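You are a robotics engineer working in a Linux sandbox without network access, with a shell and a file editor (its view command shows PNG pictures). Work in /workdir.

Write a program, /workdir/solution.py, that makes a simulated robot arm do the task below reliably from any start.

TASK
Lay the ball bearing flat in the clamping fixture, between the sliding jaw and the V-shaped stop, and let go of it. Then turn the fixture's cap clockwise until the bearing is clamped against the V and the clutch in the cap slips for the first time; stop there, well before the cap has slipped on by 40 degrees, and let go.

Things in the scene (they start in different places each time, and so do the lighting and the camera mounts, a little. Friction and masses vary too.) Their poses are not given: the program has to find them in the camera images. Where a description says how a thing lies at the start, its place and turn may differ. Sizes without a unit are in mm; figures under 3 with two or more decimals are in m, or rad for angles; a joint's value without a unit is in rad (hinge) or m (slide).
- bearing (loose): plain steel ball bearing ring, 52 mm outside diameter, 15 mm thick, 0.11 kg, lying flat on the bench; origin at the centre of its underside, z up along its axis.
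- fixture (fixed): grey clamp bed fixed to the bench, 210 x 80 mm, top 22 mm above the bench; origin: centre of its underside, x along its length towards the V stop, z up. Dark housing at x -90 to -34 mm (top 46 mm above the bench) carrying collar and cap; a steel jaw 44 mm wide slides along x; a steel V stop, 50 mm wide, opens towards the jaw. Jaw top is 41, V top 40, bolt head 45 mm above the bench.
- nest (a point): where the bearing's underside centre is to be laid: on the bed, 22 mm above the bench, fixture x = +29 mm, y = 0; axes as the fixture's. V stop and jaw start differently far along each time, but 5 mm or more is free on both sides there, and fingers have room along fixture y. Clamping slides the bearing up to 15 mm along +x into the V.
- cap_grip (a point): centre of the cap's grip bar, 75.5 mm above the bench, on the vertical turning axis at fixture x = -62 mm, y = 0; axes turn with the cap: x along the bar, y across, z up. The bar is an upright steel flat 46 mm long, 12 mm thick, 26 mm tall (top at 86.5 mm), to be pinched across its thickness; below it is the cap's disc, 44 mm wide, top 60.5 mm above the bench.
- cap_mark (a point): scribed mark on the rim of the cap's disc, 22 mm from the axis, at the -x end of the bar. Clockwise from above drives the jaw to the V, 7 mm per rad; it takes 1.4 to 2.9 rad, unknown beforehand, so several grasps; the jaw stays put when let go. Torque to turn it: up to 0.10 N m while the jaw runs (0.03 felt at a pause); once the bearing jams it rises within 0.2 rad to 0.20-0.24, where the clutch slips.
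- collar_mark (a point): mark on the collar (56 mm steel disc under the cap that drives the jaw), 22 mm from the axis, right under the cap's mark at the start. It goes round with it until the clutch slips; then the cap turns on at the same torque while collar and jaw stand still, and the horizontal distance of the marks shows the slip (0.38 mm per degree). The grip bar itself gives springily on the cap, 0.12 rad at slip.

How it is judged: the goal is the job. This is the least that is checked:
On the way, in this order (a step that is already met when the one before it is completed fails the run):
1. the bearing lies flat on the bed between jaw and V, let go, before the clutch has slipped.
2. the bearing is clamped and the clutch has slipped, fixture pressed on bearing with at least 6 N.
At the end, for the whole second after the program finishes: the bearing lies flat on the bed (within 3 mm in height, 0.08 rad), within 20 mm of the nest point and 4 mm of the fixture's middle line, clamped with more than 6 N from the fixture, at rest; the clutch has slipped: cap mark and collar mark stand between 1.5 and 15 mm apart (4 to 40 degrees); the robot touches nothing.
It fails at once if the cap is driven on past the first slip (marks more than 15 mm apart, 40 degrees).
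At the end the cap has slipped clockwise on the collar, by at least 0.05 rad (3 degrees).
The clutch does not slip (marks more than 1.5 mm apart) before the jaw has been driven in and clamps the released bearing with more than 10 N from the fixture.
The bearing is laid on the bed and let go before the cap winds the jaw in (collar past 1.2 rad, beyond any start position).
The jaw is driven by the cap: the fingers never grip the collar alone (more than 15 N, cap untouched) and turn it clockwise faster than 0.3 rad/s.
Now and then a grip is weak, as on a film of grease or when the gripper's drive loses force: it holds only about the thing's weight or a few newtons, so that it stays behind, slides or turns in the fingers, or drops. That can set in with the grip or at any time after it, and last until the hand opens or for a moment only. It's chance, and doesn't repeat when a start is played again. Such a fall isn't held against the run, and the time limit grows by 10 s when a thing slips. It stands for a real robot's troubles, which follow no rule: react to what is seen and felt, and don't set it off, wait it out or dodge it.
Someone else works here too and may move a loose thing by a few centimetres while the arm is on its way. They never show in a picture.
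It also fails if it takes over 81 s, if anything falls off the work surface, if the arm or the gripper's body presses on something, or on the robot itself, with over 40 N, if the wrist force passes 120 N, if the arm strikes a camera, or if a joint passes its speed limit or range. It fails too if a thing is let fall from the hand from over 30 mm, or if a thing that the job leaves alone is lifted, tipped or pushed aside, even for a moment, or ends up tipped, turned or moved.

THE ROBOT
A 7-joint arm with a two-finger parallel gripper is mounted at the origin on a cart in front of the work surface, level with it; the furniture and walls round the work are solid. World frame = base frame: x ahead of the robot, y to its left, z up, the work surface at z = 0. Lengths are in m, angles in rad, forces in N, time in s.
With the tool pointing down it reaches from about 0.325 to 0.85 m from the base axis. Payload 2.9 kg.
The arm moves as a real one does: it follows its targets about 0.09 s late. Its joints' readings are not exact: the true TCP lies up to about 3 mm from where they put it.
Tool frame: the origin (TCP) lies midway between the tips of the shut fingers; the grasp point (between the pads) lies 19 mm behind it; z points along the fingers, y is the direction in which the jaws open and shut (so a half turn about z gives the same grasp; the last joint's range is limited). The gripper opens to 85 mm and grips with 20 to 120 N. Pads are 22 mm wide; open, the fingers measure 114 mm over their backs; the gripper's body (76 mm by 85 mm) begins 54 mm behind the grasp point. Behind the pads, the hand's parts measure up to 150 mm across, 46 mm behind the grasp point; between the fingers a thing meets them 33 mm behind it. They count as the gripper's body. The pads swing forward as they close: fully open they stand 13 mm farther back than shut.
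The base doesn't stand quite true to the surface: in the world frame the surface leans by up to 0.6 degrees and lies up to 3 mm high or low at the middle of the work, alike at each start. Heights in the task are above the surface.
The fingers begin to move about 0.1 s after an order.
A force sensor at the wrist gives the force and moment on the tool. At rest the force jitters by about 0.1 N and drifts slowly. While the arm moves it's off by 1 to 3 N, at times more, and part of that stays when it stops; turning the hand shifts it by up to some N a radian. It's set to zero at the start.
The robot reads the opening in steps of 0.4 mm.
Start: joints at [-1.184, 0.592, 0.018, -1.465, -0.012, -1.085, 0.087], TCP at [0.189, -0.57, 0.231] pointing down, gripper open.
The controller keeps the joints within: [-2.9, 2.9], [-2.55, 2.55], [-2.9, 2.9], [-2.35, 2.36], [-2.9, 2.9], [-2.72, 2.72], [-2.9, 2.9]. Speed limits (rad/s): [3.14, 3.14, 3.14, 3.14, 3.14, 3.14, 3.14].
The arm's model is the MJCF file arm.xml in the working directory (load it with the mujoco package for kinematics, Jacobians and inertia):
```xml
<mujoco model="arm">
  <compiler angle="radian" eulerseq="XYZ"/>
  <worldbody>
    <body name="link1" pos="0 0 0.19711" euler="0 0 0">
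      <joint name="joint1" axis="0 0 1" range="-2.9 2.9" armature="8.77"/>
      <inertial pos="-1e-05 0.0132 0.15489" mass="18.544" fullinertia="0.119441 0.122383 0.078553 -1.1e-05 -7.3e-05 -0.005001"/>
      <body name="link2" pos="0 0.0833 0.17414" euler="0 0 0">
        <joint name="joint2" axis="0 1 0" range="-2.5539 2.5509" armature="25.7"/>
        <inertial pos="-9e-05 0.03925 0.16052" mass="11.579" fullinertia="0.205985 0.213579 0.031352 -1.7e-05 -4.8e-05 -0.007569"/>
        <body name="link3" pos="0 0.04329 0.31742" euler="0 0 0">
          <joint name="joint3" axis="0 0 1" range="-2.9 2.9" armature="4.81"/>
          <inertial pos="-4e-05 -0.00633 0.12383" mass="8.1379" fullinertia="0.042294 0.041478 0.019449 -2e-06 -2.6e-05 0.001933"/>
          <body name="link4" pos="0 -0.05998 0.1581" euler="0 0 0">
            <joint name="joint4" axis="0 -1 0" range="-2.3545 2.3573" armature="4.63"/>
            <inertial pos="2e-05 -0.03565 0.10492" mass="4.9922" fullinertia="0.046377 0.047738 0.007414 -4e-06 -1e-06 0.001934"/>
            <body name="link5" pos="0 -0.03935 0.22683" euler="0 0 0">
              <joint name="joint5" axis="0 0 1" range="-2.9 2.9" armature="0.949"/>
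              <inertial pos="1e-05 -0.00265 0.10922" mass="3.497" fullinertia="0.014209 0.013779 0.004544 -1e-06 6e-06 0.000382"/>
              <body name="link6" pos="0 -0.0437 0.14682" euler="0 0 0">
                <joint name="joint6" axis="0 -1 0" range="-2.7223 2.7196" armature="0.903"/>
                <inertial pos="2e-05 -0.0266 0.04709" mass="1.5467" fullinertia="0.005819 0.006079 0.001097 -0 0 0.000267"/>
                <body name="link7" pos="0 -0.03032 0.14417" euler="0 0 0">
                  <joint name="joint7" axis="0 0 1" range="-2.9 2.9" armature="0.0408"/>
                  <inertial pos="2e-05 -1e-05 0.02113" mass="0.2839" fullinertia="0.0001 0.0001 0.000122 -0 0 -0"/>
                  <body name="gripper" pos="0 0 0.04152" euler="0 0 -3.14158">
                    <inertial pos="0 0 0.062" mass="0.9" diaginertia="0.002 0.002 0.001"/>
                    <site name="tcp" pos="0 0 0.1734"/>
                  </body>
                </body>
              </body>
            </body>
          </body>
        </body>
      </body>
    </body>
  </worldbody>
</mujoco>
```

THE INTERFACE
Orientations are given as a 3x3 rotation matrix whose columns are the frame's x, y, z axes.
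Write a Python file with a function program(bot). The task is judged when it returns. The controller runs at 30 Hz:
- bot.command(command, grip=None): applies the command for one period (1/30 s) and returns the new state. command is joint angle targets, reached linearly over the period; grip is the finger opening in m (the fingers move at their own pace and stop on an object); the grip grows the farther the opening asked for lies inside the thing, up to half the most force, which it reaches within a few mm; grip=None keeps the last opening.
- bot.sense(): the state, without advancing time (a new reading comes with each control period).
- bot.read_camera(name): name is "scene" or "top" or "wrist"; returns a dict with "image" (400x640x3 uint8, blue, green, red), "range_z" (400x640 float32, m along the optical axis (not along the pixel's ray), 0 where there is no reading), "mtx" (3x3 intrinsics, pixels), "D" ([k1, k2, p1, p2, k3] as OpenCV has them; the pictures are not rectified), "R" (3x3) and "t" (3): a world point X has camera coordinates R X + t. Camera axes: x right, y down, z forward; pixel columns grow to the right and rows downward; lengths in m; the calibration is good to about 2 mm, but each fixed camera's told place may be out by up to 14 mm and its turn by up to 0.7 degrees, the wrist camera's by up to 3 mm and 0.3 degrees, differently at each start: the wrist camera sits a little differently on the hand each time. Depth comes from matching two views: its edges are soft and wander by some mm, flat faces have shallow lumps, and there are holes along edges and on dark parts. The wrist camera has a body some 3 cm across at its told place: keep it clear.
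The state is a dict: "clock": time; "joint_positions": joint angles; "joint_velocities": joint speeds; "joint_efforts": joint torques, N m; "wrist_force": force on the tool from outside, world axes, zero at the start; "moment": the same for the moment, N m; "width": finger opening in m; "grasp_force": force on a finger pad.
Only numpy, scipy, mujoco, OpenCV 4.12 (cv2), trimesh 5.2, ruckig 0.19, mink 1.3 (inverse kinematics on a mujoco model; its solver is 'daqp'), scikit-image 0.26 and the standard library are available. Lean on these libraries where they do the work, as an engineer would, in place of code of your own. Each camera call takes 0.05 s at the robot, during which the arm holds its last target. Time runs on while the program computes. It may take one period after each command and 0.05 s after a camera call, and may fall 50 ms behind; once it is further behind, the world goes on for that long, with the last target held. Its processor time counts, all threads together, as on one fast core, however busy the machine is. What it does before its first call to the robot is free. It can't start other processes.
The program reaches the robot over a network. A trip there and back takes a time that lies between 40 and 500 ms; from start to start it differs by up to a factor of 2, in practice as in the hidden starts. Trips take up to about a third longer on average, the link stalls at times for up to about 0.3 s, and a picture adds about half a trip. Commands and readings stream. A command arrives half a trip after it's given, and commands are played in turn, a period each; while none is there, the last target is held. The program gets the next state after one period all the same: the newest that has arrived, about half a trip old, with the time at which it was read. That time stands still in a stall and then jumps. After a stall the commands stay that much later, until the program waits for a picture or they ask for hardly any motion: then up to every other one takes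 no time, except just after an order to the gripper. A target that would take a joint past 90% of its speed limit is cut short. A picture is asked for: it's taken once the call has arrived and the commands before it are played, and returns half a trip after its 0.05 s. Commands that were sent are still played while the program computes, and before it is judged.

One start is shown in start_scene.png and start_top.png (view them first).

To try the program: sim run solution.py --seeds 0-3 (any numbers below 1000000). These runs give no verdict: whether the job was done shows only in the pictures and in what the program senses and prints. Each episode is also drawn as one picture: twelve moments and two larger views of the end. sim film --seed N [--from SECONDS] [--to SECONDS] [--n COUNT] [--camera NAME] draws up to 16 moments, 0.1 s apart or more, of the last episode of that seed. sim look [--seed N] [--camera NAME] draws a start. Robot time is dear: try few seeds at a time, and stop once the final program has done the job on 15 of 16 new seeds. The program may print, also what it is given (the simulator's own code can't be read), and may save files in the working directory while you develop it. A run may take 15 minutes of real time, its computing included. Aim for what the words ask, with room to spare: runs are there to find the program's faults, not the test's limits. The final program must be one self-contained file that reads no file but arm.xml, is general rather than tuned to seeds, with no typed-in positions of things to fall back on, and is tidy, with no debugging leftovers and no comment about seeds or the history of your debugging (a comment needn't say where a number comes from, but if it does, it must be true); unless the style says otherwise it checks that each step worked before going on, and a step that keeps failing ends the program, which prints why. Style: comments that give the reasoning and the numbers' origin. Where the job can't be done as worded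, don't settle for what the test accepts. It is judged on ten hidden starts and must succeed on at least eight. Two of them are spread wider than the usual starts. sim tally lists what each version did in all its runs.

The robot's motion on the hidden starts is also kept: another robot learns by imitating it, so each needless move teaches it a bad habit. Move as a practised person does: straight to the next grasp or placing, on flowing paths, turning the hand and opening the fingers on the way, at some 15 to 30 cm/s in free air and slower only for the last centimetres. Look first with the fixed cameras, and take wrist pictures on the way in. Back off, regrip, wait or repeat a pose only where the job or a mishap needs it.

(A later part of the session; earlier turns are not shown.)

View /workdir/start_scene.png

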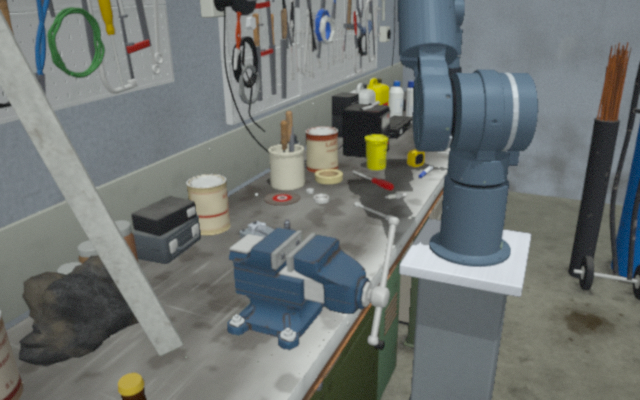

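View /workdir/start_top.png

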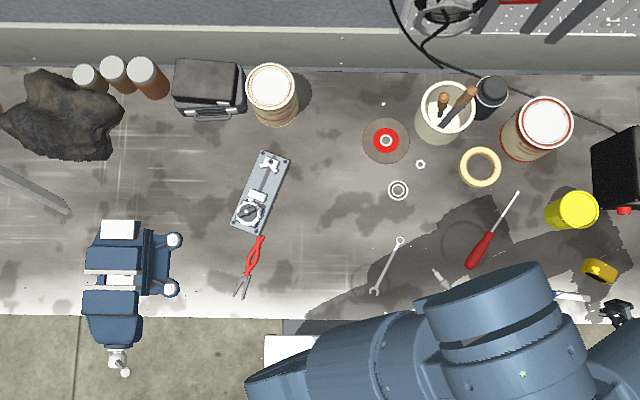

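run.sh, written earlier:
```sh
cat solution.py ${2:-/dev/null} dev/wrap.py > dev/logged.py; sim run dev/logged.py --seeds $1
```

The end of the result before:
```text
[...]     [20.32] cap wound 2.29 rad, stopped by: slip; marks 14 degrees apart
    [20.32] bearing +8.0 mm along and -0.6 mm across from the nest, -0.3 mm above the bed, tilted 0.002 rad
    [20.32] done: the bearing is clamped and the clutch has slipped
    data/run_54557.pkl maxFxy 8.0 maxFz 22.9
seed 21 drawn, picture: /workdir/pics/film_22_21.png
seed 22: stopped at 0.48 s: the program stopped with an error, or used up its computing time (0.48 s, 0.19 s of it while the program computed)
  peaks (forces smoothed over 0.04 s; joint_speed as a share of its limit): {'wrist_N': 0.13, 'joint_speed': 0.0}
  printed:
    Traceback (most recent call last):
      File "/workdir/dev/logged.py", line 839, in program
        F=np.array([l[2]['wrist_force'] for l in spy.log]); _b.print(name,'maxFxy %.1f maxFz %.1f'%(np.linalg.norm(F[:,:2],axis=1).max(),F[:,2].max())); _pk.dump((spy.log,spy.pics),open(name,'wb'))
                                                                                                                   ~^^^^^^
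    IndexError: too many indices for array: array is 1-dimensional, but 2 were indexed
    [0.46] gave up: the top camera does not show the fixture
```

```bash
cd /workdir; rm data/start_*; sed -i "s/for n in \['top','scene','wrist'\]:/for n in ['top']:/; s/    s=bot.sense(); print(s)/    s=bot.sense()/; /print({k/d" dev/grab.py; cat > dev/grab.py <<'E'
import numpy as np, pickle
def program(bot):
    c=bot.read_camera('top'); n=f"data/top_{abs(hash(tuple(np.round(c['t'],5))))%100000:05d}.pkl"; print(n); pickle.dump(c,open(n,'wb'))
E
sim run dev/grab.py --seeds 22 | head -5; python -c "
from dev.u import *
import solution as S
c=pickle.load(open(glob.glob('data/top_*')[0],'rb')); p=S.Picture('top',c); print(p.bench)
H=S.fill_holes(*S.height_map(p.points(),p.bench,S.REACH_CENTRE,.48,.006))
cv2.imwrite('m.png',np.hstack([cv2.resize(c['image'],None,fx=1.61,fy=1.61)[:644],cv2.resize(col(H,-.01,.1)[::-1,::-1],None,fx=4,fy=4,interpolation=0)]))"; wc -l solution.py
```

View /workdir/m.png

```text
seed 22: ran (1.44 s)
  peaks (forces smoothed over 0.04 s; joint_speed as a share of its limit): {'wrist_N': 0.13, 'joint_speed': 0.0}
  printed:
    data/top_32609.pkl
1 run
[-0.00282169 -0.00224647  0.00205496]
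806 solution.py
```

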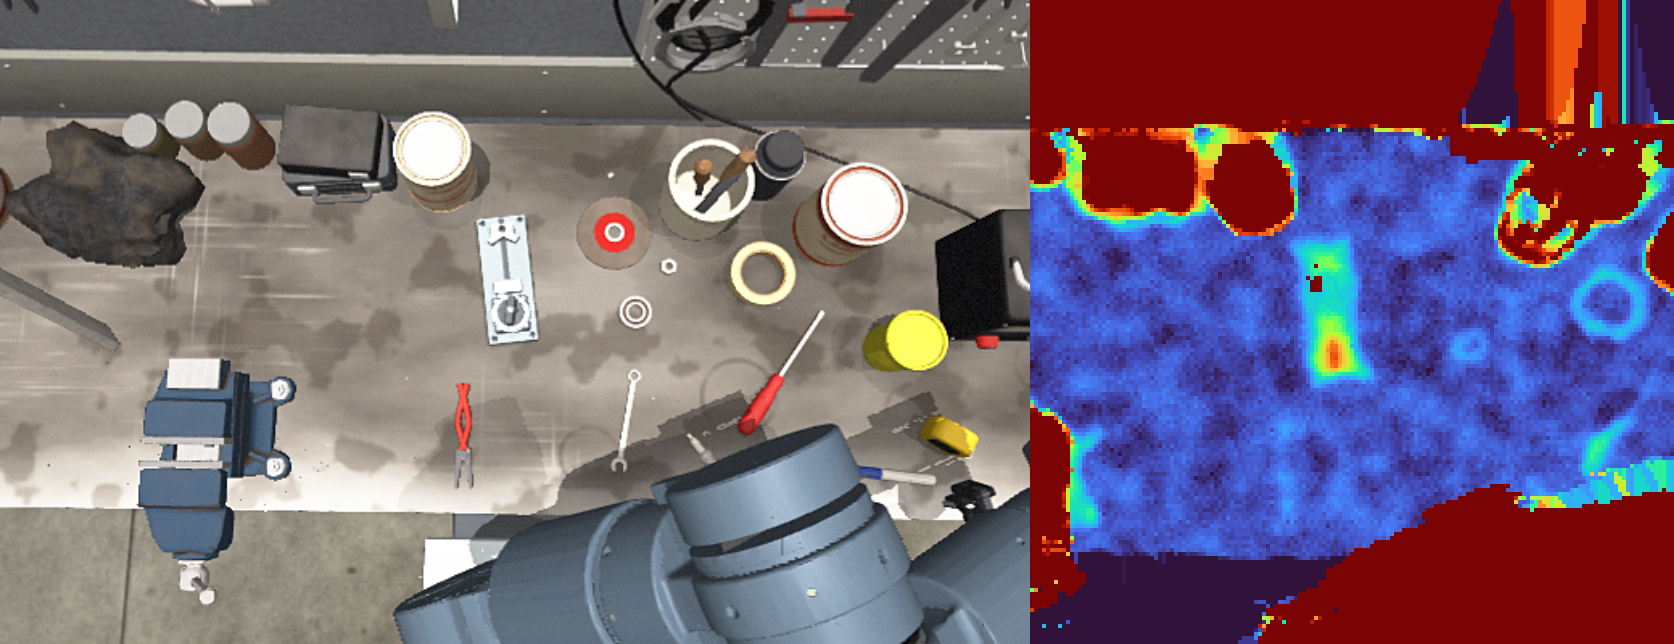

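```bash
cd /workdir; python -c "
from dev.u import *
import solution as S
np.set_printoptions(precision=3,suppress=True,linewidth=200)
c=pickle.load(open(glob.glob('data/top_*')[0],'rb')); p=S.Picture('top',c)
X=p.xyz; m=p.valid&(abs(X[...,0]-.6)<.06)&(abs(X[...,1]-.05)<.04)&(X[...,2]>.1); print(np.argwhere(m).T, X[m][:,2])
cv2.imwrite('m.png',cv2.resize(col(X[...,2],-.05,1.,p.valid),None,fx=2,fy=2,interpolation=0))
"
```

View /workdir/m.png

```text
[[  0   0   0   0   0   0   0   0   0   1   1   1   1   1   1   1   1   1   2   2   2   2   2   2   2   2   2   2   3   3   3   3   3   3   3   3   3   3   3   3   3   4   4   4   4   4   4   4   4
    4   4   5   5   5   5   5   5   5   5   5   5   6   6   6   6   6   6   6   6   6   6   7   7   7   7   7   7   7   7   8   8   8   8   8   8   8   8   9   9   9   9   9   9   9   9   9  10  10
   10  10  10  10  10  10  11  11  11  11  11  11  11  11  12  12  12  12  12  12  12  12  13  13  13  13  13  13  13  14  14  14  14  14  15  15  15  16  16  16]
 [270 271 272 273 274 275 276 277 278 270 271 272 273 274 275 276 277 278 269 270 271 272 273 274 275 276 277 278 269 270 271 272 273 274 275 276 277 278 279 280 281 269 270 271 272 273 274 275 276
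  277 278 269 270 271 272 273 274 275 276 277 278 269 270 271 272 273 274 275 276 277 278 271 272 273 274 275 276 277 278 271 272 273 274 275 276 277 278 271 272 273 274 275 276 277 278 279 272 273
  274 275 276 277 278 279 272 273 274 275 276 277 278 279 272 273 274 275 276 277 278 279 273 274 275 276 277 278 279 275 276 277 278 279 277 278 279 277 278 279]] [0.846 0.849 0.85  0.853 0.852 0.852 0.852 0.85  0.845 0.843 0.848 0.851 0.85  0.852 0.851 0.851 0.849 0.845 0.826 0.841 0.846 0.848 0.85  0.85  0.849 0.848 0.847 0.843 0.823 0.837 0.846 0.847 0.848
 0.847 0.848 0.846 0.846 0.839 0.831 0.81  0.777 0.818 0.833 0.842 0.845 0.847 0.846 0.846 0.845 0.846 0.839 0.808 0.83  0.839 0.843 0.843 0.844 0.843 0.843 0.84  0.836 0.799 0.824 0.836 0.84  0.841
 0.842 0.842 0.842 0.839 0.835 0.831 0.837 0.838 0.84  0.839 0.839 0.836 0.831 0.826 0.834 0.837 0.837 0.838 0.835 0.834 0.829 0.821 0.829 0.833 0.835 0.835 0.835 0.834 0.827 0.813 0.825 0.83  0.83
 0.832 0.832 0.83  0.825 0.81  0.823 0.826 0.829 0.83  0.83  0.827 0.821 0.807 0.815 0.823 0.825 0.827 0.827 0.827 0.82  0.806 0.814 0.82  0.82  0.82  0.82  0.815 0.803 0.811 0.812 0.812 0.81  0.799
 0.801 0.8   0.791 0.781 0.783 0.775]
```

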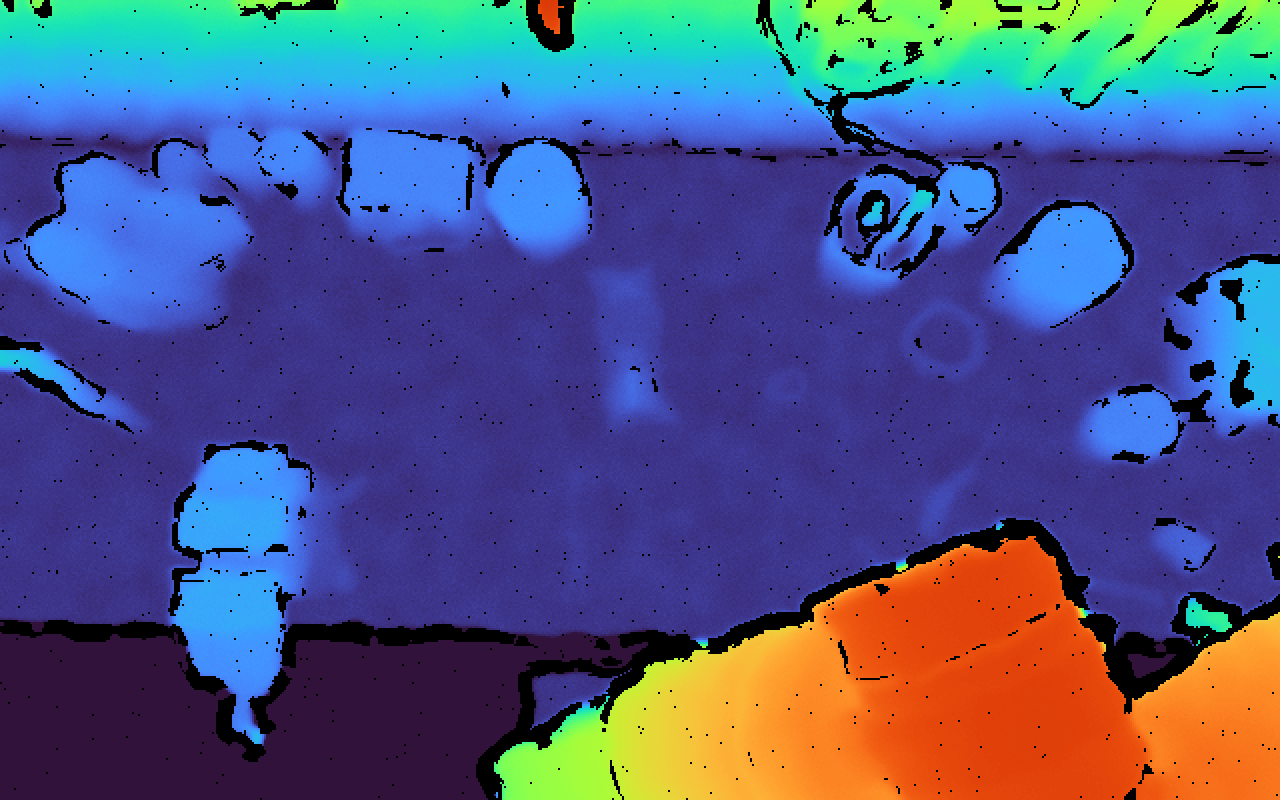

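```bash
cd /workdir; python - <<'E'
from dev.ed import *
rep("heights = fill_holes(*height_map(top.points(), top.bench","heights = fill_holes(*height_map(top.points(OVERHEAD), top.bench")
rep("round the arm's reach ahead\n","round the arm's reach ahead\nOVERHEAD = 0.3  # anything higher is the arm itself or hangs over the bench\n")
rep("(points[:, 2] < 0.3)]  # above that is the arm itself","(points[:, 2] < OVERHEAD)]")
between("        self.bearing = spot_bearing(top)  #","        self.bench = np.zeros(3)",'''        self.home = self.arm.pose.copy()
        self.bearing = spot_bearing(top)  # where to look for it next
        if self.bearing is None:
            # What the arm hides from the top camera lies on the hand's way to the fixture.
            print("the top camera does not show the bearing: searching with the wrist camera")
            self.bearing = (self.home[:2] + self.fixture[:2]) / 2
''')
between("        for search in range(3):",'        raise Failure("the bearing is nowhere','''        misses = 0
        for _ in range(6):
            # After a miss, look again from higher up and over a wider area.
            height, reach = (TRAVEL_HEIGHT + 0.08, 0.2) if misses % 2 else (TRAVEL_HEIGHT, 0.08)
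            heading = best_heading(np.r_[self.bearing, 0], self.tall, self.fixture_heading())
            arm.move(*legs, (self.at(self.bearing, height, heading), FREE_SPEED), grip=RING_OPENING)
            legs = ()
            picture = self.look()
            ring = find_ring(picture, self.bearing, reach, self.below_hand())
            if ring and np.linalg.norm(ring.centre - self.bearing) < 0.07:
                return ring, picture
            if ring:  # too far off to see what lies round it
                self.bearing, misses = ring.centre, 0
                continue
            misses += 1
            if misses == 2:  # clear the top camera's view and ask it again
                arm.move((self.home, FREE_SPEED))
                self.bearing = spot_bearing(arm.look("top"))
            if misses == 4 or self.bearing is None:
                break
''')
save()
E
sed -i "s/F=np.array(\[l\[2\]\['wrist_force'\] for l in spy.log\])/F=np.array([l[2]['wrist_force'] for l in spy.log]+[[0,0,0]])/" dev/wrap.py
sim run dev/grab.py --seeds 100-123 | grep -A2 "^seed.*ran" >/dev/null; cat > dev/off3.py <<'E'
from dev.u import *
import solution as S, re
src=open('solution.py').read().replace("    if misfit > 0.012","    print('misfit %.1f'%(misfit*1000),end=' ')\n    if misfit > 0.012").replace("    if score[best] < 0.5","    print('score %.2f'%score[best],end=' ')\n    if score[best] < 0.5")
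G={}; exec(src,G); ims=[]
for f in sorted(glob.glob('data/top_*')):
    c=pickle.load(open(f,'rb')); p=G['Picture']('top',c); F=G['spot_fixture'](p); b=G['spot_bearing'](p); print(f,F.round(3),b)
    im=c['image'].copy(); pr=lambda X:cv2.projectPoints(np.array([[*X,S.plane_z(p.bench,np.array(X))+.02]]),cv2.Rodrigues(c['R'])[0],c['t'],c['mtx'],c['D'])[0].ravel().astype(int)
    cv2.line(im,pr(S.on_fixture(F,-.062)),pr(S.on_fixture(F,.105)),(0,0,255)); cv2.circle(im,pr(S.on_fixture(F,-.062)),3,(0,0,255))
    if b is not None: cv2.circle(im,pr(b),15,(0,255,0))
    ims.append(im[90:290,210:510])
ims+=[ims[0]*0]*(-len(ims)%5); cv2.imwrite('m.png',np.vstack([np.hstack(ims[i:i+5]) for i in range(0,len(ims),5)]))
E
python -m dev.off3
```

View /workdir/m.png

```text
misfit 5.4 score 0.84 data/top_00314.pkl [ 0.544  0.21  -0.052] [ 0.456 -0.14 ]
misfit 4.1 score 0.83 data/top_05074.pkl [0.526 0.066 0.105] [ 0.416 -0.156]
misfit 5.0 score 0.80 data/top_07707.pkl [0.478 0.078 0.   ] [ 0.402 -0.316]
misfit 5.5 score 0.82 data/top_08295.pkl [0.538 0.048 0.314] [ 0.434 -0.198]
misfit 5.5 score 0.83 data/top_13968.pkl [ 0.562 -0.03   0.105] [ 0.46  -0.154]
misfit 4.8 score 0.88 data/top_17209.pkl [0.514 0.042 0.209] [ 0.438 -0.346]
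misfit 5.2 score 0.90 data/top_17402.pkl [0.556 0.03  0.052] [ 0.476 -0.292]
misfit 4.3 score 0.89 data/top_18101.pkl [ 0.418  0.246 -0.367] [ 0.526 -0.214]
misfit 5.4 score 0.86 data/top_21542.pkl [ 0.556  0.06  -0.209] [ 0.49  -0.246]
misfit 5.8 score 0.91 data/top_30156.pkl [ 0.538  0.258 -0.209] [ 0.492 -0.184]
misfit 5.5 score 0.89 data/top_30965.pkl [ 0.538  0.042 -0.262] [ 0.47 -0.13]
misfit 5.0 score 0.83 data/top_31530.pkl [0.502 0.156 0.209] [ 0.4   -0.214]
misfit 5.3 score 0.78 data/top_32609.pkl [0.562 0.03  0.105] [ 0.512 -0.178]
misfit 5.9 score 0.91 data/top_34676.pkl [ 0.562  0.012 -0.105] [ 0.578 -0.25 ]
misfit 5.2 score 0.87 data/top_38959.pkl [ 0.58  -0.03   0.157] [ 0.474 -0.382]
misfit 5.5 score 0.87 data/top_51816.pkl [ 0.466  0.204 -0.314] [ 0.44  -0.314]
misfit 5.4 score 0.89 data/top_53875.pkl [ 0.508  0.144 -0.052] [ 0.436 -0.084]
misfit 4.2 score 0.90 data/top_56739.pkl [ 0.484  0.12  -0.157] [ 0.546 -0.262]
misfit 5.1 score 0.88 data/top_64114.pkl [ 0.46   0.12  -0.157] [ 0.45  -0.162]
misfit 6.0 score 0.90 data/top_66909.pkl [ 0.466  0.198 -0.367] [ 0.498 -0.264]
misfit 5.9 score 0.86 data/top_67458.pkl [ 0.592 -0.012  0.052] [ 0.41  -0.182]
misfit 4.5 score 0.88 data/top_68706.pkl [ 0.538  0.216 -0.314] [ 0.456 -0.218]
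misfit 5.1 score 0.86 data/top_80990.pkl [0.526 0.096 0.314] [ 0.444 -0.102]
misfit 5.4 score 0.93 data/top_83319.pkl [ 0.484  0.078 -0.209] [ 0.474 -0.308]
misfit 4.2 score 0.90 data/top_93219.pkl [0.508 0.    0.157] [ 0.432 -0.296]
```

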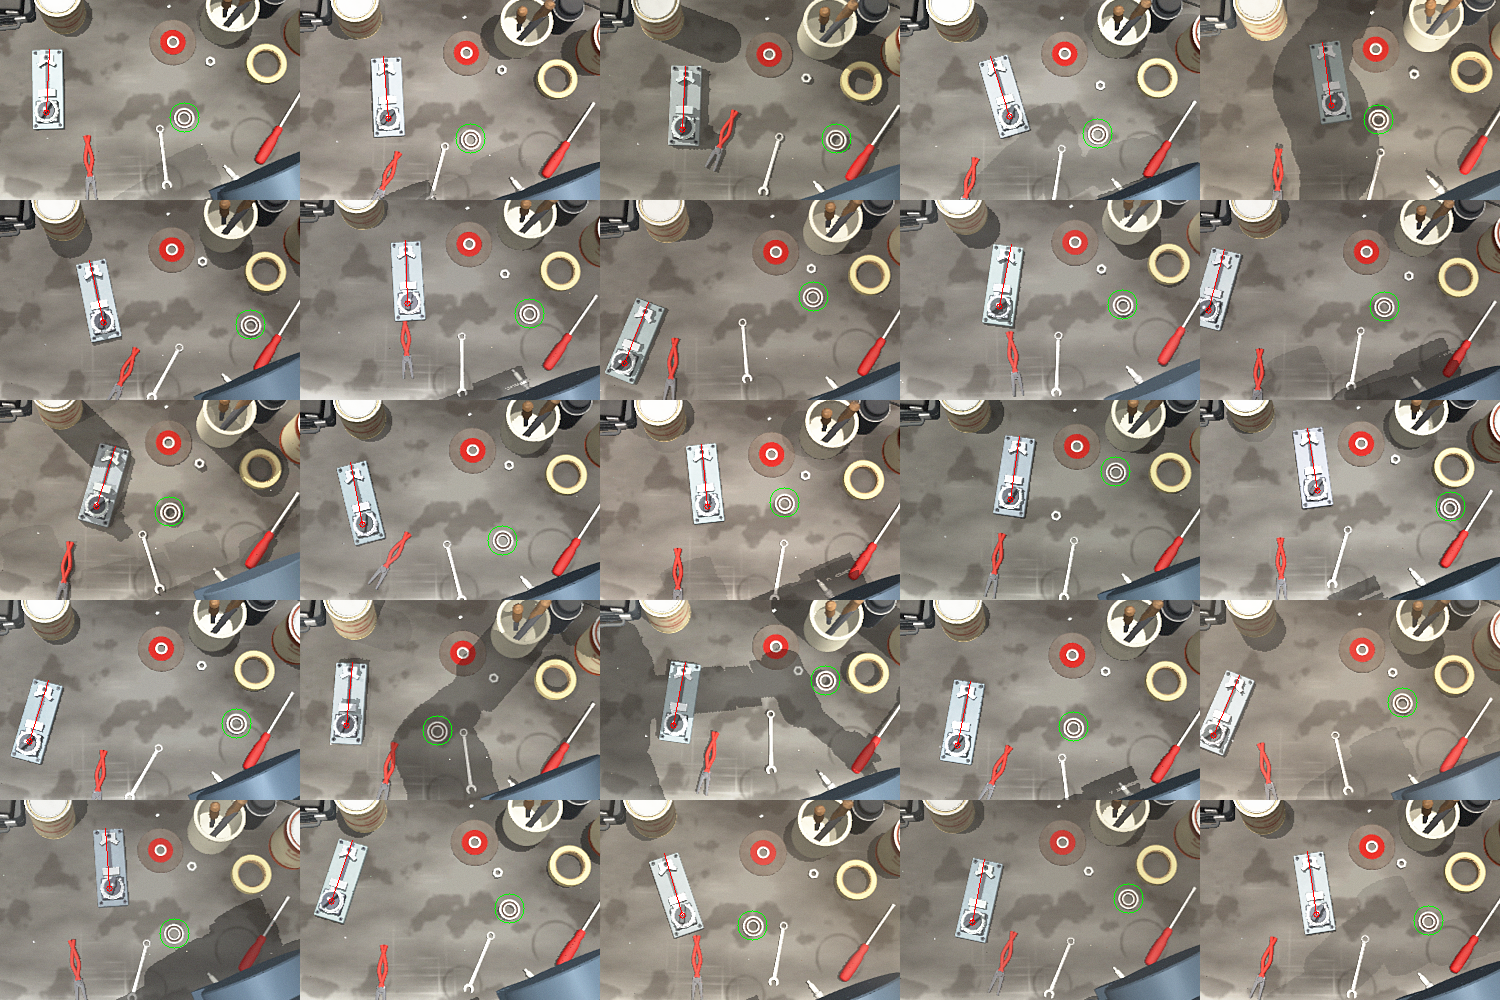

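```bash
cd /workdir; for s in $(seq 100 123); do echo $s $(sim look --seed $s --camera top | cut -d' ' -f2); done > dev/looks.txt; cat > dev/off4.py <<'E'
from dev.u import *
import solution as S, mink
looks=[(l.split()[0],cv2.imread(l.split()[1]).astype(float)) for l in open('dev/looks.txt')]
for f in sorted(glob.glob('data/top_*')):
    c=pickle.load(open(f,'rb')); p=S.Picture('top',c); F=S.spot_fixture(p); T=S.tall_things(p); cap=S.on_fixture(F,S.CAP_X); b=S.spot_bearing(p)
    sd=min(looks,key=lambda l:abs(l[1]-c['image']).mean())[0]
    d=lambda xy,h:np.linalg.norm(T[T[:,2]>h,:2]-xy,axis=1).min().round(3)
    print(sd,F.round(2),b.round(2),'cap to tall',d(cap,.1),d(cap,.185),'cam at nest',d(S.on_fixture(F,.104),.14),'bearing',d(b,.1),'q1-yaw %.2f'%(np.arctan2(cap[1],cap[0])+.1-F[2]))
class B:
    def __init__(s): s.q=np.array([-1.184,0.592,0.018,-1.465,-0.012,-1.085,0.087])
    def sense(s): return dict(joint_positions=s.q,width=.085)
    def command(s,q,g=None): s.v=max(getattr(s,'v',0),abs(q-s.q).max()*30); s.q=q.copy(); return s.sense()
S.Arm.look=lambda s:None; S.mount_error=lambda *a:0
for x,y in[(.33,0),(.35,0),(.37,0),(.39,0),(.3,-.2),(.78,.1)]:
    b=B(); a=S.Arm(b); o=[]
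    try:
        for z in(.105,0,.105,.12,.066,.185): a.move((np.array([x,y,z,0]),.28)); o.append((z,b.q[[2,3,5]].round(2).tolist()))
    except S.Failure as e: o.append(e)
    print(x,y,round(b.v,2),o)
E
python -m dev.off4
```

```text
105 [ 0.54  0.21 -0.05] [ 0.46 -0.14] cap to tall 0.218 0.284 cam at nest 0.055 bearing 0.219 q1-yaw 0.57
101 [0.53 0.07 0.1 ] [ 0.42 -0.16] cap to tall 0.225 0.372 cam at nest 0.074 bearing 0.249 q1-yaw 0.12
110 [0.48 0.08 0.  ] [ 0.4  -0.32] cap to tall 0.255 0.37 cam at nest 0.1 bearing 0.213 q1-yaw 0.29
103 [0.54 0.05 0.31] [ 0.43 -0.2 ] cap to tall 0.241 0.322 cam at nest 0.085 bearing 0.209 q1-yaw -0.15
111 [ 0.56 -0.03  0.1 ] [ 0.46 -0.15] cap to tall 0.241 0.283 cam at nest 0.118 bearing 0.214 q1-yaw -0.08
107 [0.51 0.04 0.21] [ 0.44 -0.35] cap to tall 0.243 0.36 cam at nest 0.088 bearing 0.198 q1-yaw -0.05
113 [0.56 0.03 0.05] [ 0.48 -0.29] cap to tall 0.23 0.327 cam at nest 0.096 bearing 0.176 q1-yaw 0.10
112 [ 0.42  0.25 -0.37] [ 0.53 -0.21] cap to tall 0.168 0.18 cam at nest 0.178 bearing 0.113 q1-yaw 1.11
102 [ 0.56  0.06 -0.21] [ 0.49 -0.25] cap to tall 0.216 0.358 cam at nest 0.1 bearing 0.162 q1-yaw 0.46
118 [ 0.54  0.26 -0.21] [ 0.49 -0.18] cap to tall 0.182 0.244 cam at nest 0.074 bearing 0.159 q1-yaw 0.83
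123 [ 0.54  0.04 -0.26] [ 0.47 -0.13] cap to tall 0.23 0.357 cam at nest 0.136 bearing 0.21 q1-yaw 0.48
115 [0.5  0.16 0.21] [ 0.4  -0.21] cap to tall 0.234 0.322 cam at nest 0.078 bearing 0.237 q1-yaw 0.20
109 [0.56 0.03 0.1 ] [ 0.51 -0.18] cap to tall 0.207 0.329 cam at nest 0.072 bearing 0.151 q1-yaw 0.04
108 [ 0.56  0.01 -0.1 ] [ 0.58 -0.25] cap to tall 0.208 0.322 cam at nest 0.104 bearing 0.066 q1-yaw 0.24
120 [ 0.58 -0.03  0.16] [ 0.47 -0.38] cap to tall 0.22 0.266 cam at nest 0.106 bearing 0.157 q1-yaw -0.13
119 [ 0.47  0.2  -0.31] [ 0.44 -0.31] cap to tall 0.222 0.239 cam at nest 0.121 bearing 0.202 q1-yaw 0.92
106 [ 0.51  0.14 -0.05] [ 0.44 -0.08] cap to tall 0.23 0.314 cam at nest 0.07 bearing 0.274 q1-yaw 0.47
117 [ 0.48  0.12 -0.16] [ 0.55 -0.26] cap to tall 0.254 0.36 cam at nest 0.103 bearing 0.085 q1-yaw 0.55
109 [ 0.46  0.12 -0.16] [ 0.45 -0.16] cap to tall 0.274 0.324 cam at nest 0.114 bearing 0.22 q1-yaw 0.57
100 [ 0.47  0.2  -0.37] [ 0.5  -0.26] cap to tall 0.19 0.243 cam at nest 0.119 bearing 0.128 q1-yaw 0.96
121 [ 0.59 -0.01  0.05] [ 0.41 -0.18] cap to tall 0.197 0.278 cam at nest 0.1 bearing 0.238 q1-yaw 0.02
104 [ 0.54  0.22 -0.31] [ 0.46 -0.22] cap to tall 0.202 0.314 cam at nest 0.04 bearing 0.171 q1-yaw 0.87
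116 [0.53 0.1  0.31] [ 0.44 -0.1 ] cap to tall 0.226 0.371 cam at nest 0.064 bearing 0.23 q1-yaw -0.05
122 [ 0.48  0.08 -0.21] [ 0.47 -0.31] cap to tall 0.243 0.401 cam at nest 0.1 bearing 0.151 q1-yaw 0.52
114 [0.51 0.   0.16] [ 0.43 -0.3 ] cap to tall 0.255 0.324 cam at nest 0.107 bearing 0.189 q1-yaw -0.08
0.33 0 1.22 [(0.105, [-0.04, -2.33, -0.4]), (0, [-0.03, -2.33, -0.09]), (0.105, [-0.06, -2.32, -0.4]), (0.12, [-0.03, -2.33, -0.45]), (0.066, [-0.07, -2.33, -0.28]), (0.185, [-0.04, -2.26, -0.67])]
0.35 0 0.93 [(0.105, [0.0, -2.3, -0.42]), (0, [0.0, -2.33, -0.1]), (0.105, [0.0, -2.3, -0.42]), (0.12, [0.0, -2.29, -0.47]), (0.066, [0.0, -2.32, -0.29]), (0.185, [-0.0, -2.22, -0.68])]
0.37 0 0.88 [(0.105, [0.0, -2.25, -0.45]), (0, [0.0, -2.28, -0.14]), (0.105, [0.0, -2.25, -0.45]), (0.12, [0.0, -2.24, -0.5]), (0.066, [0.0, -2.27, -0.33]), (0.185, [0.0, -2.17, -0.7])]
0.39 0 0.84 [(0.105, [0.0, -2.19, -0.48]), (0, [0.0, -2.22, -0.19]), (0.105, [0.0, -2.19, -0.48]), (0.12, [0.0, -2.18, -0.52]), (0.066, [0.0, -2.21, -0.37]), (0.185, [0.0, -2.12, -0.72])]
0.3 -0.2 0.9 [(0.105, [0.0, -2.27, -0.44]), (0, [0.0, -2.3, -0.12]), (0.105, [0.0, -2.27, -0.44]), (0.12, [0.0, -2.26, -0.48]), (0.066, [0.0, -2.29, -0.31]), (0.185, [0.0, -2.2, -0.69])]
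0.78 0.1 1.03 [(0.105, [0.0, -0.75, -1.26]), (0, [0.0, -0.79, -1.11]), (0.105, [0.0, -0.75, -1.26]), (0.12, [0.0, -0.74, -1.29]), (0.066, [-0.0, -0.78, -1.2]), (0.185, [0.0, -0.66, -1.42])]
```

```bash
cd /workdir; bash dev/run.sh 108,120,104,112,103,114 2>&1 | grep -v "^. run"
```

```text
seed 108: ran (17.32 s, 0.3 s of it while the program computed)
  peaks (forces smoothed over 0.04 s; joint_speed as a share of its limit): {'wrist_N': 14.53, 'joint_speed': 0.63}; upsets: ['bearing was moved 27 mm at 1.9 s']
  printed:
    [9.04] bearing +1.3 mm along and +0.9 mm across from the nest, -0.2 mm above the bed, tilted 0.008 rad
    [15.95] cap wound 2.28 rad, stopped by: slip; marks 18 degrees apart
    [15.95] bearing +5.6 mm along and -1.0 mm across from the nest, -0.1 mm above the bed, tilted 0.017 rad
    [15.95] done: the bearing is clamped and the clutch has slipped
    data/run_34676.pkl maxFxy 8.8 maxFz 16.8
seed 120: ran (16.87 s, 0.3 s of it while the program computed)
  peaks (forces smoothed over 0.04 s; joint_speed as a share of its limit): {'wrist_N': 14.8, 'joint_speed': 0.64}
  printed:
    [8.80] bearing +0.3 mm along and -1.0 mm across from the nest, -0.5 mm above the bed, tilted 0.014 rad
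    [15.51] cap wound 2.33 rad, stopped by: slip; marks 19 degrees apart
    [15.51] bearing +7.9 mm along and -0.8 mm across from the nest, -0.5 mm above the bed, tilted 0.013 rad
    [15.51] done: the bearing is clamped and the clutch has slipped
    data/run_38959.pkl maxFxy 9.7 maxFz 22.8
seed 104: ran (17.27 s, 0.26 s of it while the program computed)
  peaks (forces smoothed over 0.04 s; joint_speed as a share of its limit): {'wrist_N': 14.39, 'joint_speed': 0.62}
  printed:
    [9.23] bearing +0.4 mm along and +0.4 mm across from the nest, -0.1 mm above the bed, tilted 0.015 rad
    [15.88] cap wound 2.29 rad, stopped by: slip; marks 18 degrees apart
    [15.88] bearing +6.9 mm along and -0.9 mm across from the nest, -0.2 mm above the bed, tilted 0.019 rad
    [15.88] done: the bearing is clamped and the clutch has slipped
    data/run_68706.pkl maxFxy 10.0 maxFz 26.3
seed 112: ran (17.86 s, 0.25 s of it while the program computed)
  peaks (forces smoothed over 0.04 s; joint_speed as a share of its limit): {'wrist_N': 20.95, 'joint_speed': 0.62}
  printed:
    [9.41] bearing +0.2 mm along and +0.6 mm across from the nest, -0.0 mm above the bed, tilted 0.006 rad
    [16.49] cap wound 2.16 rad, stopped by: slip; marks 12 degrees apart
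    [16.49] bearing +5.6 mm along and -0.6 mm across from the nest, -0.1 mm above the bed, tilted 0.008 rad
    [16.49] done: the bearing is clamped and the clutch has slipped
    data/run_18101.pkl maxFxy 4.7 maxFz 23.1
seed 103: ran (17.67 s, 0.26 s of it while the program computed)
  peaks (forces smoothed over 0.04 s; joint_speed as a share of its limit): {'wrist_N': 15.47, 'joint_speed': 0.64}; upsets: ['bearing was moved 18 mm at 1.8 s']
  printed:
    [9.19] bearing -0.1 mm along and +0.6 mm across from the nest, -0.3 mm above the bed, tilted 0.017 rad
    [16.30] cap wound 2.64 rad, stopped by: slip; marks 16 degrees apart
    [16.30] bearing +9.1 mm along and +0.0 mm across from the nest, -0.2 mm above the bed, tilted 0.010 rad
    [16.30] done: the bearing is clamped and the clutch has slipped
    data/run_08295.pkl maxFxy 9.6 maxFz 29.2
seed 114: ran (16.47 s, 0.24 s of it while the program computed)
  peaks (forces smoothed over 0.04 s; joint_speed as a share of its limit): {'wrist_N': 17.98, 'joint_speed': 0.64}
  printed:
    [8.47] bearing +1.6 mm along and -0.5 mm across from the nest, -0.6 mm above the bed, tilted 0.007 rad
    [15.09] cap wound 2.34 rad, stopped by: slip; marks 16 degrees apart
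    [15.09] bearing +7.6 mm along and -0.2 mm across from the nest, -0.6 mm above the bed, tilted 0.012 rad
    [15.09] done: the bearing is clamped and the clutch has slipped
    data/run_93219.pkl maxFxy 10.7 maxFz 22.5
seed 103 drawn, picture: /workdir/pics/film_54_103.png
seed 104 drawn, picture: /workdir/pics/film_54_104.png
seed 108 drawn, picture: /workdir/pics/film_54_108.png
seed 112 drawn, picture: /workdir/pics/film_54_112.png
seed 114 drawn, picture: /workdir/pics/film_54_114.png
seed 120 drawn, picture: /workdir/pics/film_54_120.png
```

```bash
cd /workdir; python -c "
from dev.u import *
ims=[]
for f in sorted(glob.glob('data/run_*')):
    L,P=pickle.load(open(f,'rb'))
    if not L: continue
    Q=np.array([l[0] for l in L]); g=[i for i,l in enumerate(L) if l[2]['grasp_force']>20][0]
    h=lambda i:fk(Q[i])[3]; g2=[i for i,l in enumerate(L) if l[2]['grasp_force']>20 and l[2]['width']>.04][-1]
    print(f,'q7 min %.2f end %.2f'%(Q[:,6].min(),Q[-1,6]),'pick-place heading %.2f'%(h(g)-h(g2)))
    if f[-9:-4] in('34676','38959','08295'): ims.append(np.hstack([P[i][1]['image'] for i in (2,3,-1)]))
cv2.imwrite('m.png',np.vstack(ims))
"
```

View /workdir/m.png

```text
data/run_03195.pkl q7 min -2.19 end 0.24 pick-place heading -0.70
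data/run_06963.pkl q7 min -2.11 end -0.01 pick-place heading -0.70
data/run_08295.pkl q7 min -2.69 end 0.10 pick-place heading 0.02
data/run_12547.pkl q7 min -2.11 end 0.79 pick-place heading -0.05
data/run_15114.pkl q7 min -1.80 end 0.22 pick-place heading -0.21
data/run_18101.pkl q7 min -1.65 end 0.70 pick-place heading 0.20
data/run_23742.pkl q7 min -1.88 end 0.61 pick-place heading -0.25
data/run_23893.pkl q7 min -1.94 end 0.34 pick-place heading 0.00
data/run_34505.pkl q7 min -2.20 end 0.47 pick-place heading -0.03
data/run_34676.pkl q7 min -2.37 end 0.05 pick-place heading -0.67
data/run_35679.pkl q7 min -1.99 end 0.04 pick-place heading -0.01
data/run_38959.pkl q7 min -2.42 end 0.04 pick-place heading -0.26
data/run_42501.pkl q7 min -2.34 end 0.16 pick-place heading -0.20
data/run_54557.pkl q7 min -1.82 end 0.62 pick-place heading -0.09
data/run_58205.pkl q7 min -2.81 end -0.39 pick-place heading 0.02
data/run_59989.pkl q7 min -2.57 end 0.60 pick-place heading -0.23
data/run_68706.pkl q7 min -1.72 end 0.69 pick-place heading -0.18
data/run_69315.pkl q7 min -2.77 end 0.31 pick-place heading -0.00
data/run_79036.pkl q7 min -2.23 end 0.70 pick-place heading -0.15
data/run_93219.pkl q7 min -2.46 end 0.01 pick-place heading -0.00
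data/run_95337.pkl q7 min -1.80 end 0.45 pick-place heading 0.01
```

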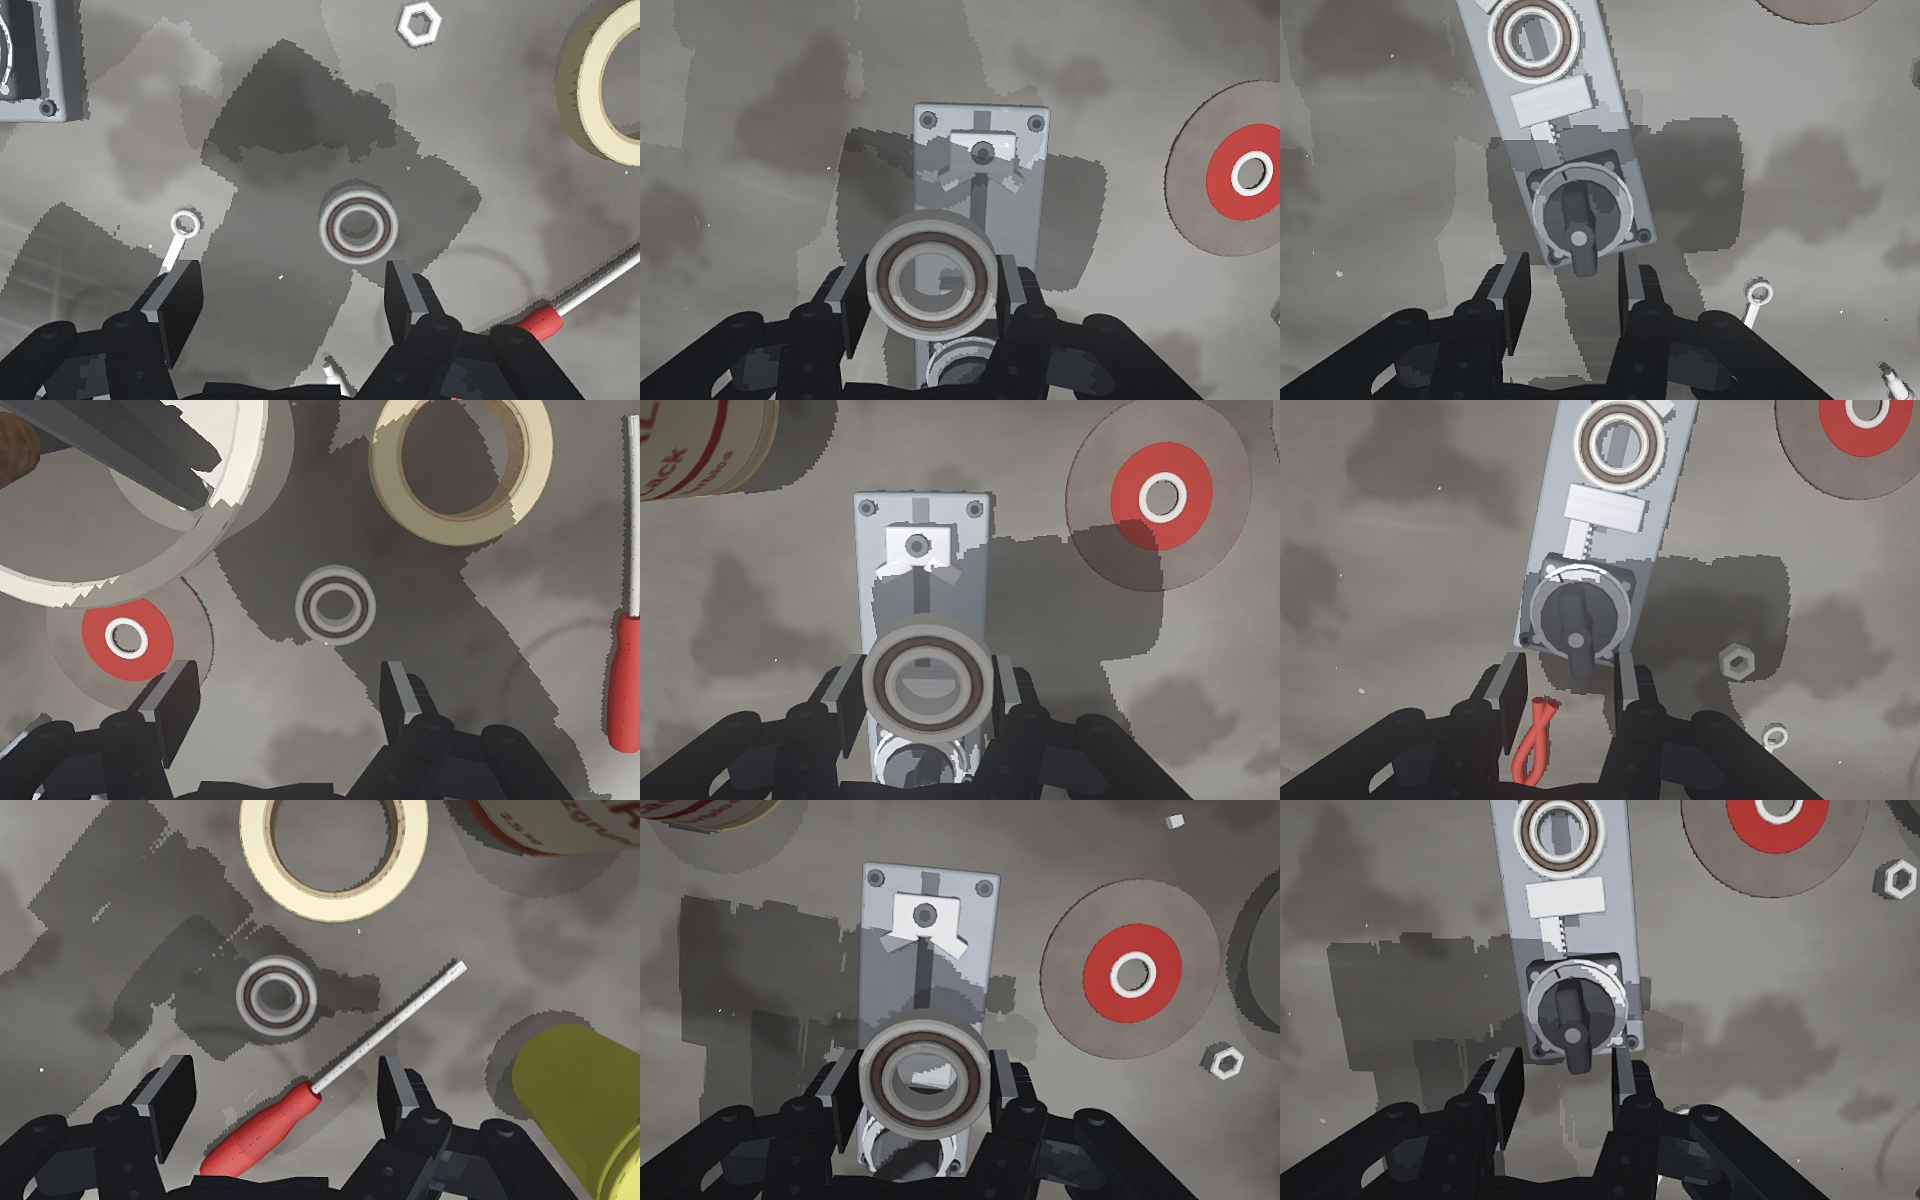

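```bash
cd /workdir; python - <<'E'
from dev.ed import *
between("    def points(self, below","    def rectify",'''    def points(self, hidden=None):
        """World points, less the `hidden` pixels and the smear of depth that surrounds them."""
        if hidden is None:
            return self.xyz[self.valid]
        smear = cv2.dilate((hidden & self.valid).astype(np.uint8), np.ones((21, 21), np.uint8))
        return self.xyz[self.valid & (smear == 0)]

    def points_past_hand(self, pose):
        """World points without those on the fingers and their links, 150 mm across."""
        hand = self.xyz[..., 2] > pose[2] - 0.008
        hand[hand] = box_distance(to_local(self.xyz[hand], pose[[0, 1, 3]]), (0.043, 0.075)) < 0.010
        return self.points(hand)

''')
rep("    heights = fill_holes(*height_map(top.points(OVERHEAD), top.bench","    points = top.points(top.xyz[..., 2] > OVERHEAD)\n    heights = fill_holes(*height_map(points, top.bench")
rep("def find_ring(picture, near, reach, below):","def find_ring(picture, hand, near, reach):")
rep("height_map(picture.points(below), picture.bench","height_map(picture.points_past_hand(hand), picture.bench")
rep("find_ring(picture, self.bearing, reach, self.below_hand())","find_ring(picture, arm.pose, self.bearing, reach)")
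rep("find_ring(picture, self.bearing, 0.08, self.below_hand())","find_ring(picture, arm.pose, self.bearing, 0.08)")
rep("find_ring(picture, on_fixture(self.fixture, NEST_X), 0.03, self.below_hand())","find_ring(picture, self.arm.pose, on_fixture(self.fixture, NEST_X), 0.03)")
rep("picture.points(self.below_hand())[::3]","picture.points_past_hand(arm.pose)[::3]")
between("    def below_hand","    def fixture_heading","")
save()
E
cat > dev/off5.py <<'E'
from dev.u import *
import solution as S
ims=[]
for f in sorted(glob.glob('data/run_*')):
    L,P=pickle.load(open(f,'rb'))
    if len(P)<4 or P[1][0]!='top': continue
    top=S.Picture('top',P[1][1]); T=S.tall_things(top); p=S.Picture('wrist',P[2][1]); t=P[2][2]['clock']
    pose=fk([l[0] for l in L if l[2]['clock']<t][-1]); ring=S.find_ring(p,pose,pose[:2],.08)
    X=p.points_past_hand(pose)[::3]; o=(X[:,2]>S.plane_z(p.bench,X)+.003)&(np.linalg.norm(X[:,:2]-ring.centre,axis=1)>.031)
    tcp=np.r_[ring.centre,ring.top-.0125]; F=S.spot_fixture(top); h=S.best_heading(tcp,np.vstack([X[o],T]),pose[3])
    im=np.zeros((300,300,3),np.uint8); px=lambda xy:(int(150-(xy[1]-tcp[1])*1200),int(150-(xy[0]-tcp[0])*1200))
    for q in T[np.linalg.norm(T[:,:2]-tcp[:2],axis=1)<.2]: cv2.circle(im,px(q),1,(255,0,255))
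    C=col(X[o][:,2:3],0,.1)[:,0]
    for q,c in zip(X[o],C): cv2.circle(im,px(q),1,(np.maximum(c,60)).tolist())
    for hh,c in((pose[3],(90,90,90)),(h,(255,255,255))):
        cv2.polylines(im,[np.array([px(tcp[:2]+S.rotation(hh)@[a*.011,b*.0505]) for a,b in((1,1),(1,-1),(-1,-1),(-1,1))])],True,c); cv2.circle(im,px(tcp[:2]+S.rotation(hh)@[.075,-.012]),18,c)
    cv2.putText(im,f'{f[-9:-4]} {pose[3]-F[2]:.2f} {h-pose[3]:.2f}',(3,14),0,.5,(0,255,0)); cv2.rectangle(im,(0,0),(299,299),(80,80,80)); ims.append(im)
ims+=[ims[0]*0]*(-len(ims)%5); cv2.imwrite('m.png',np.vstack([np.hstack(ims[i:i+5]) for i in range(0,len(ims),5)]))
E
python -m dev.off5
```

View /workdir/m.png

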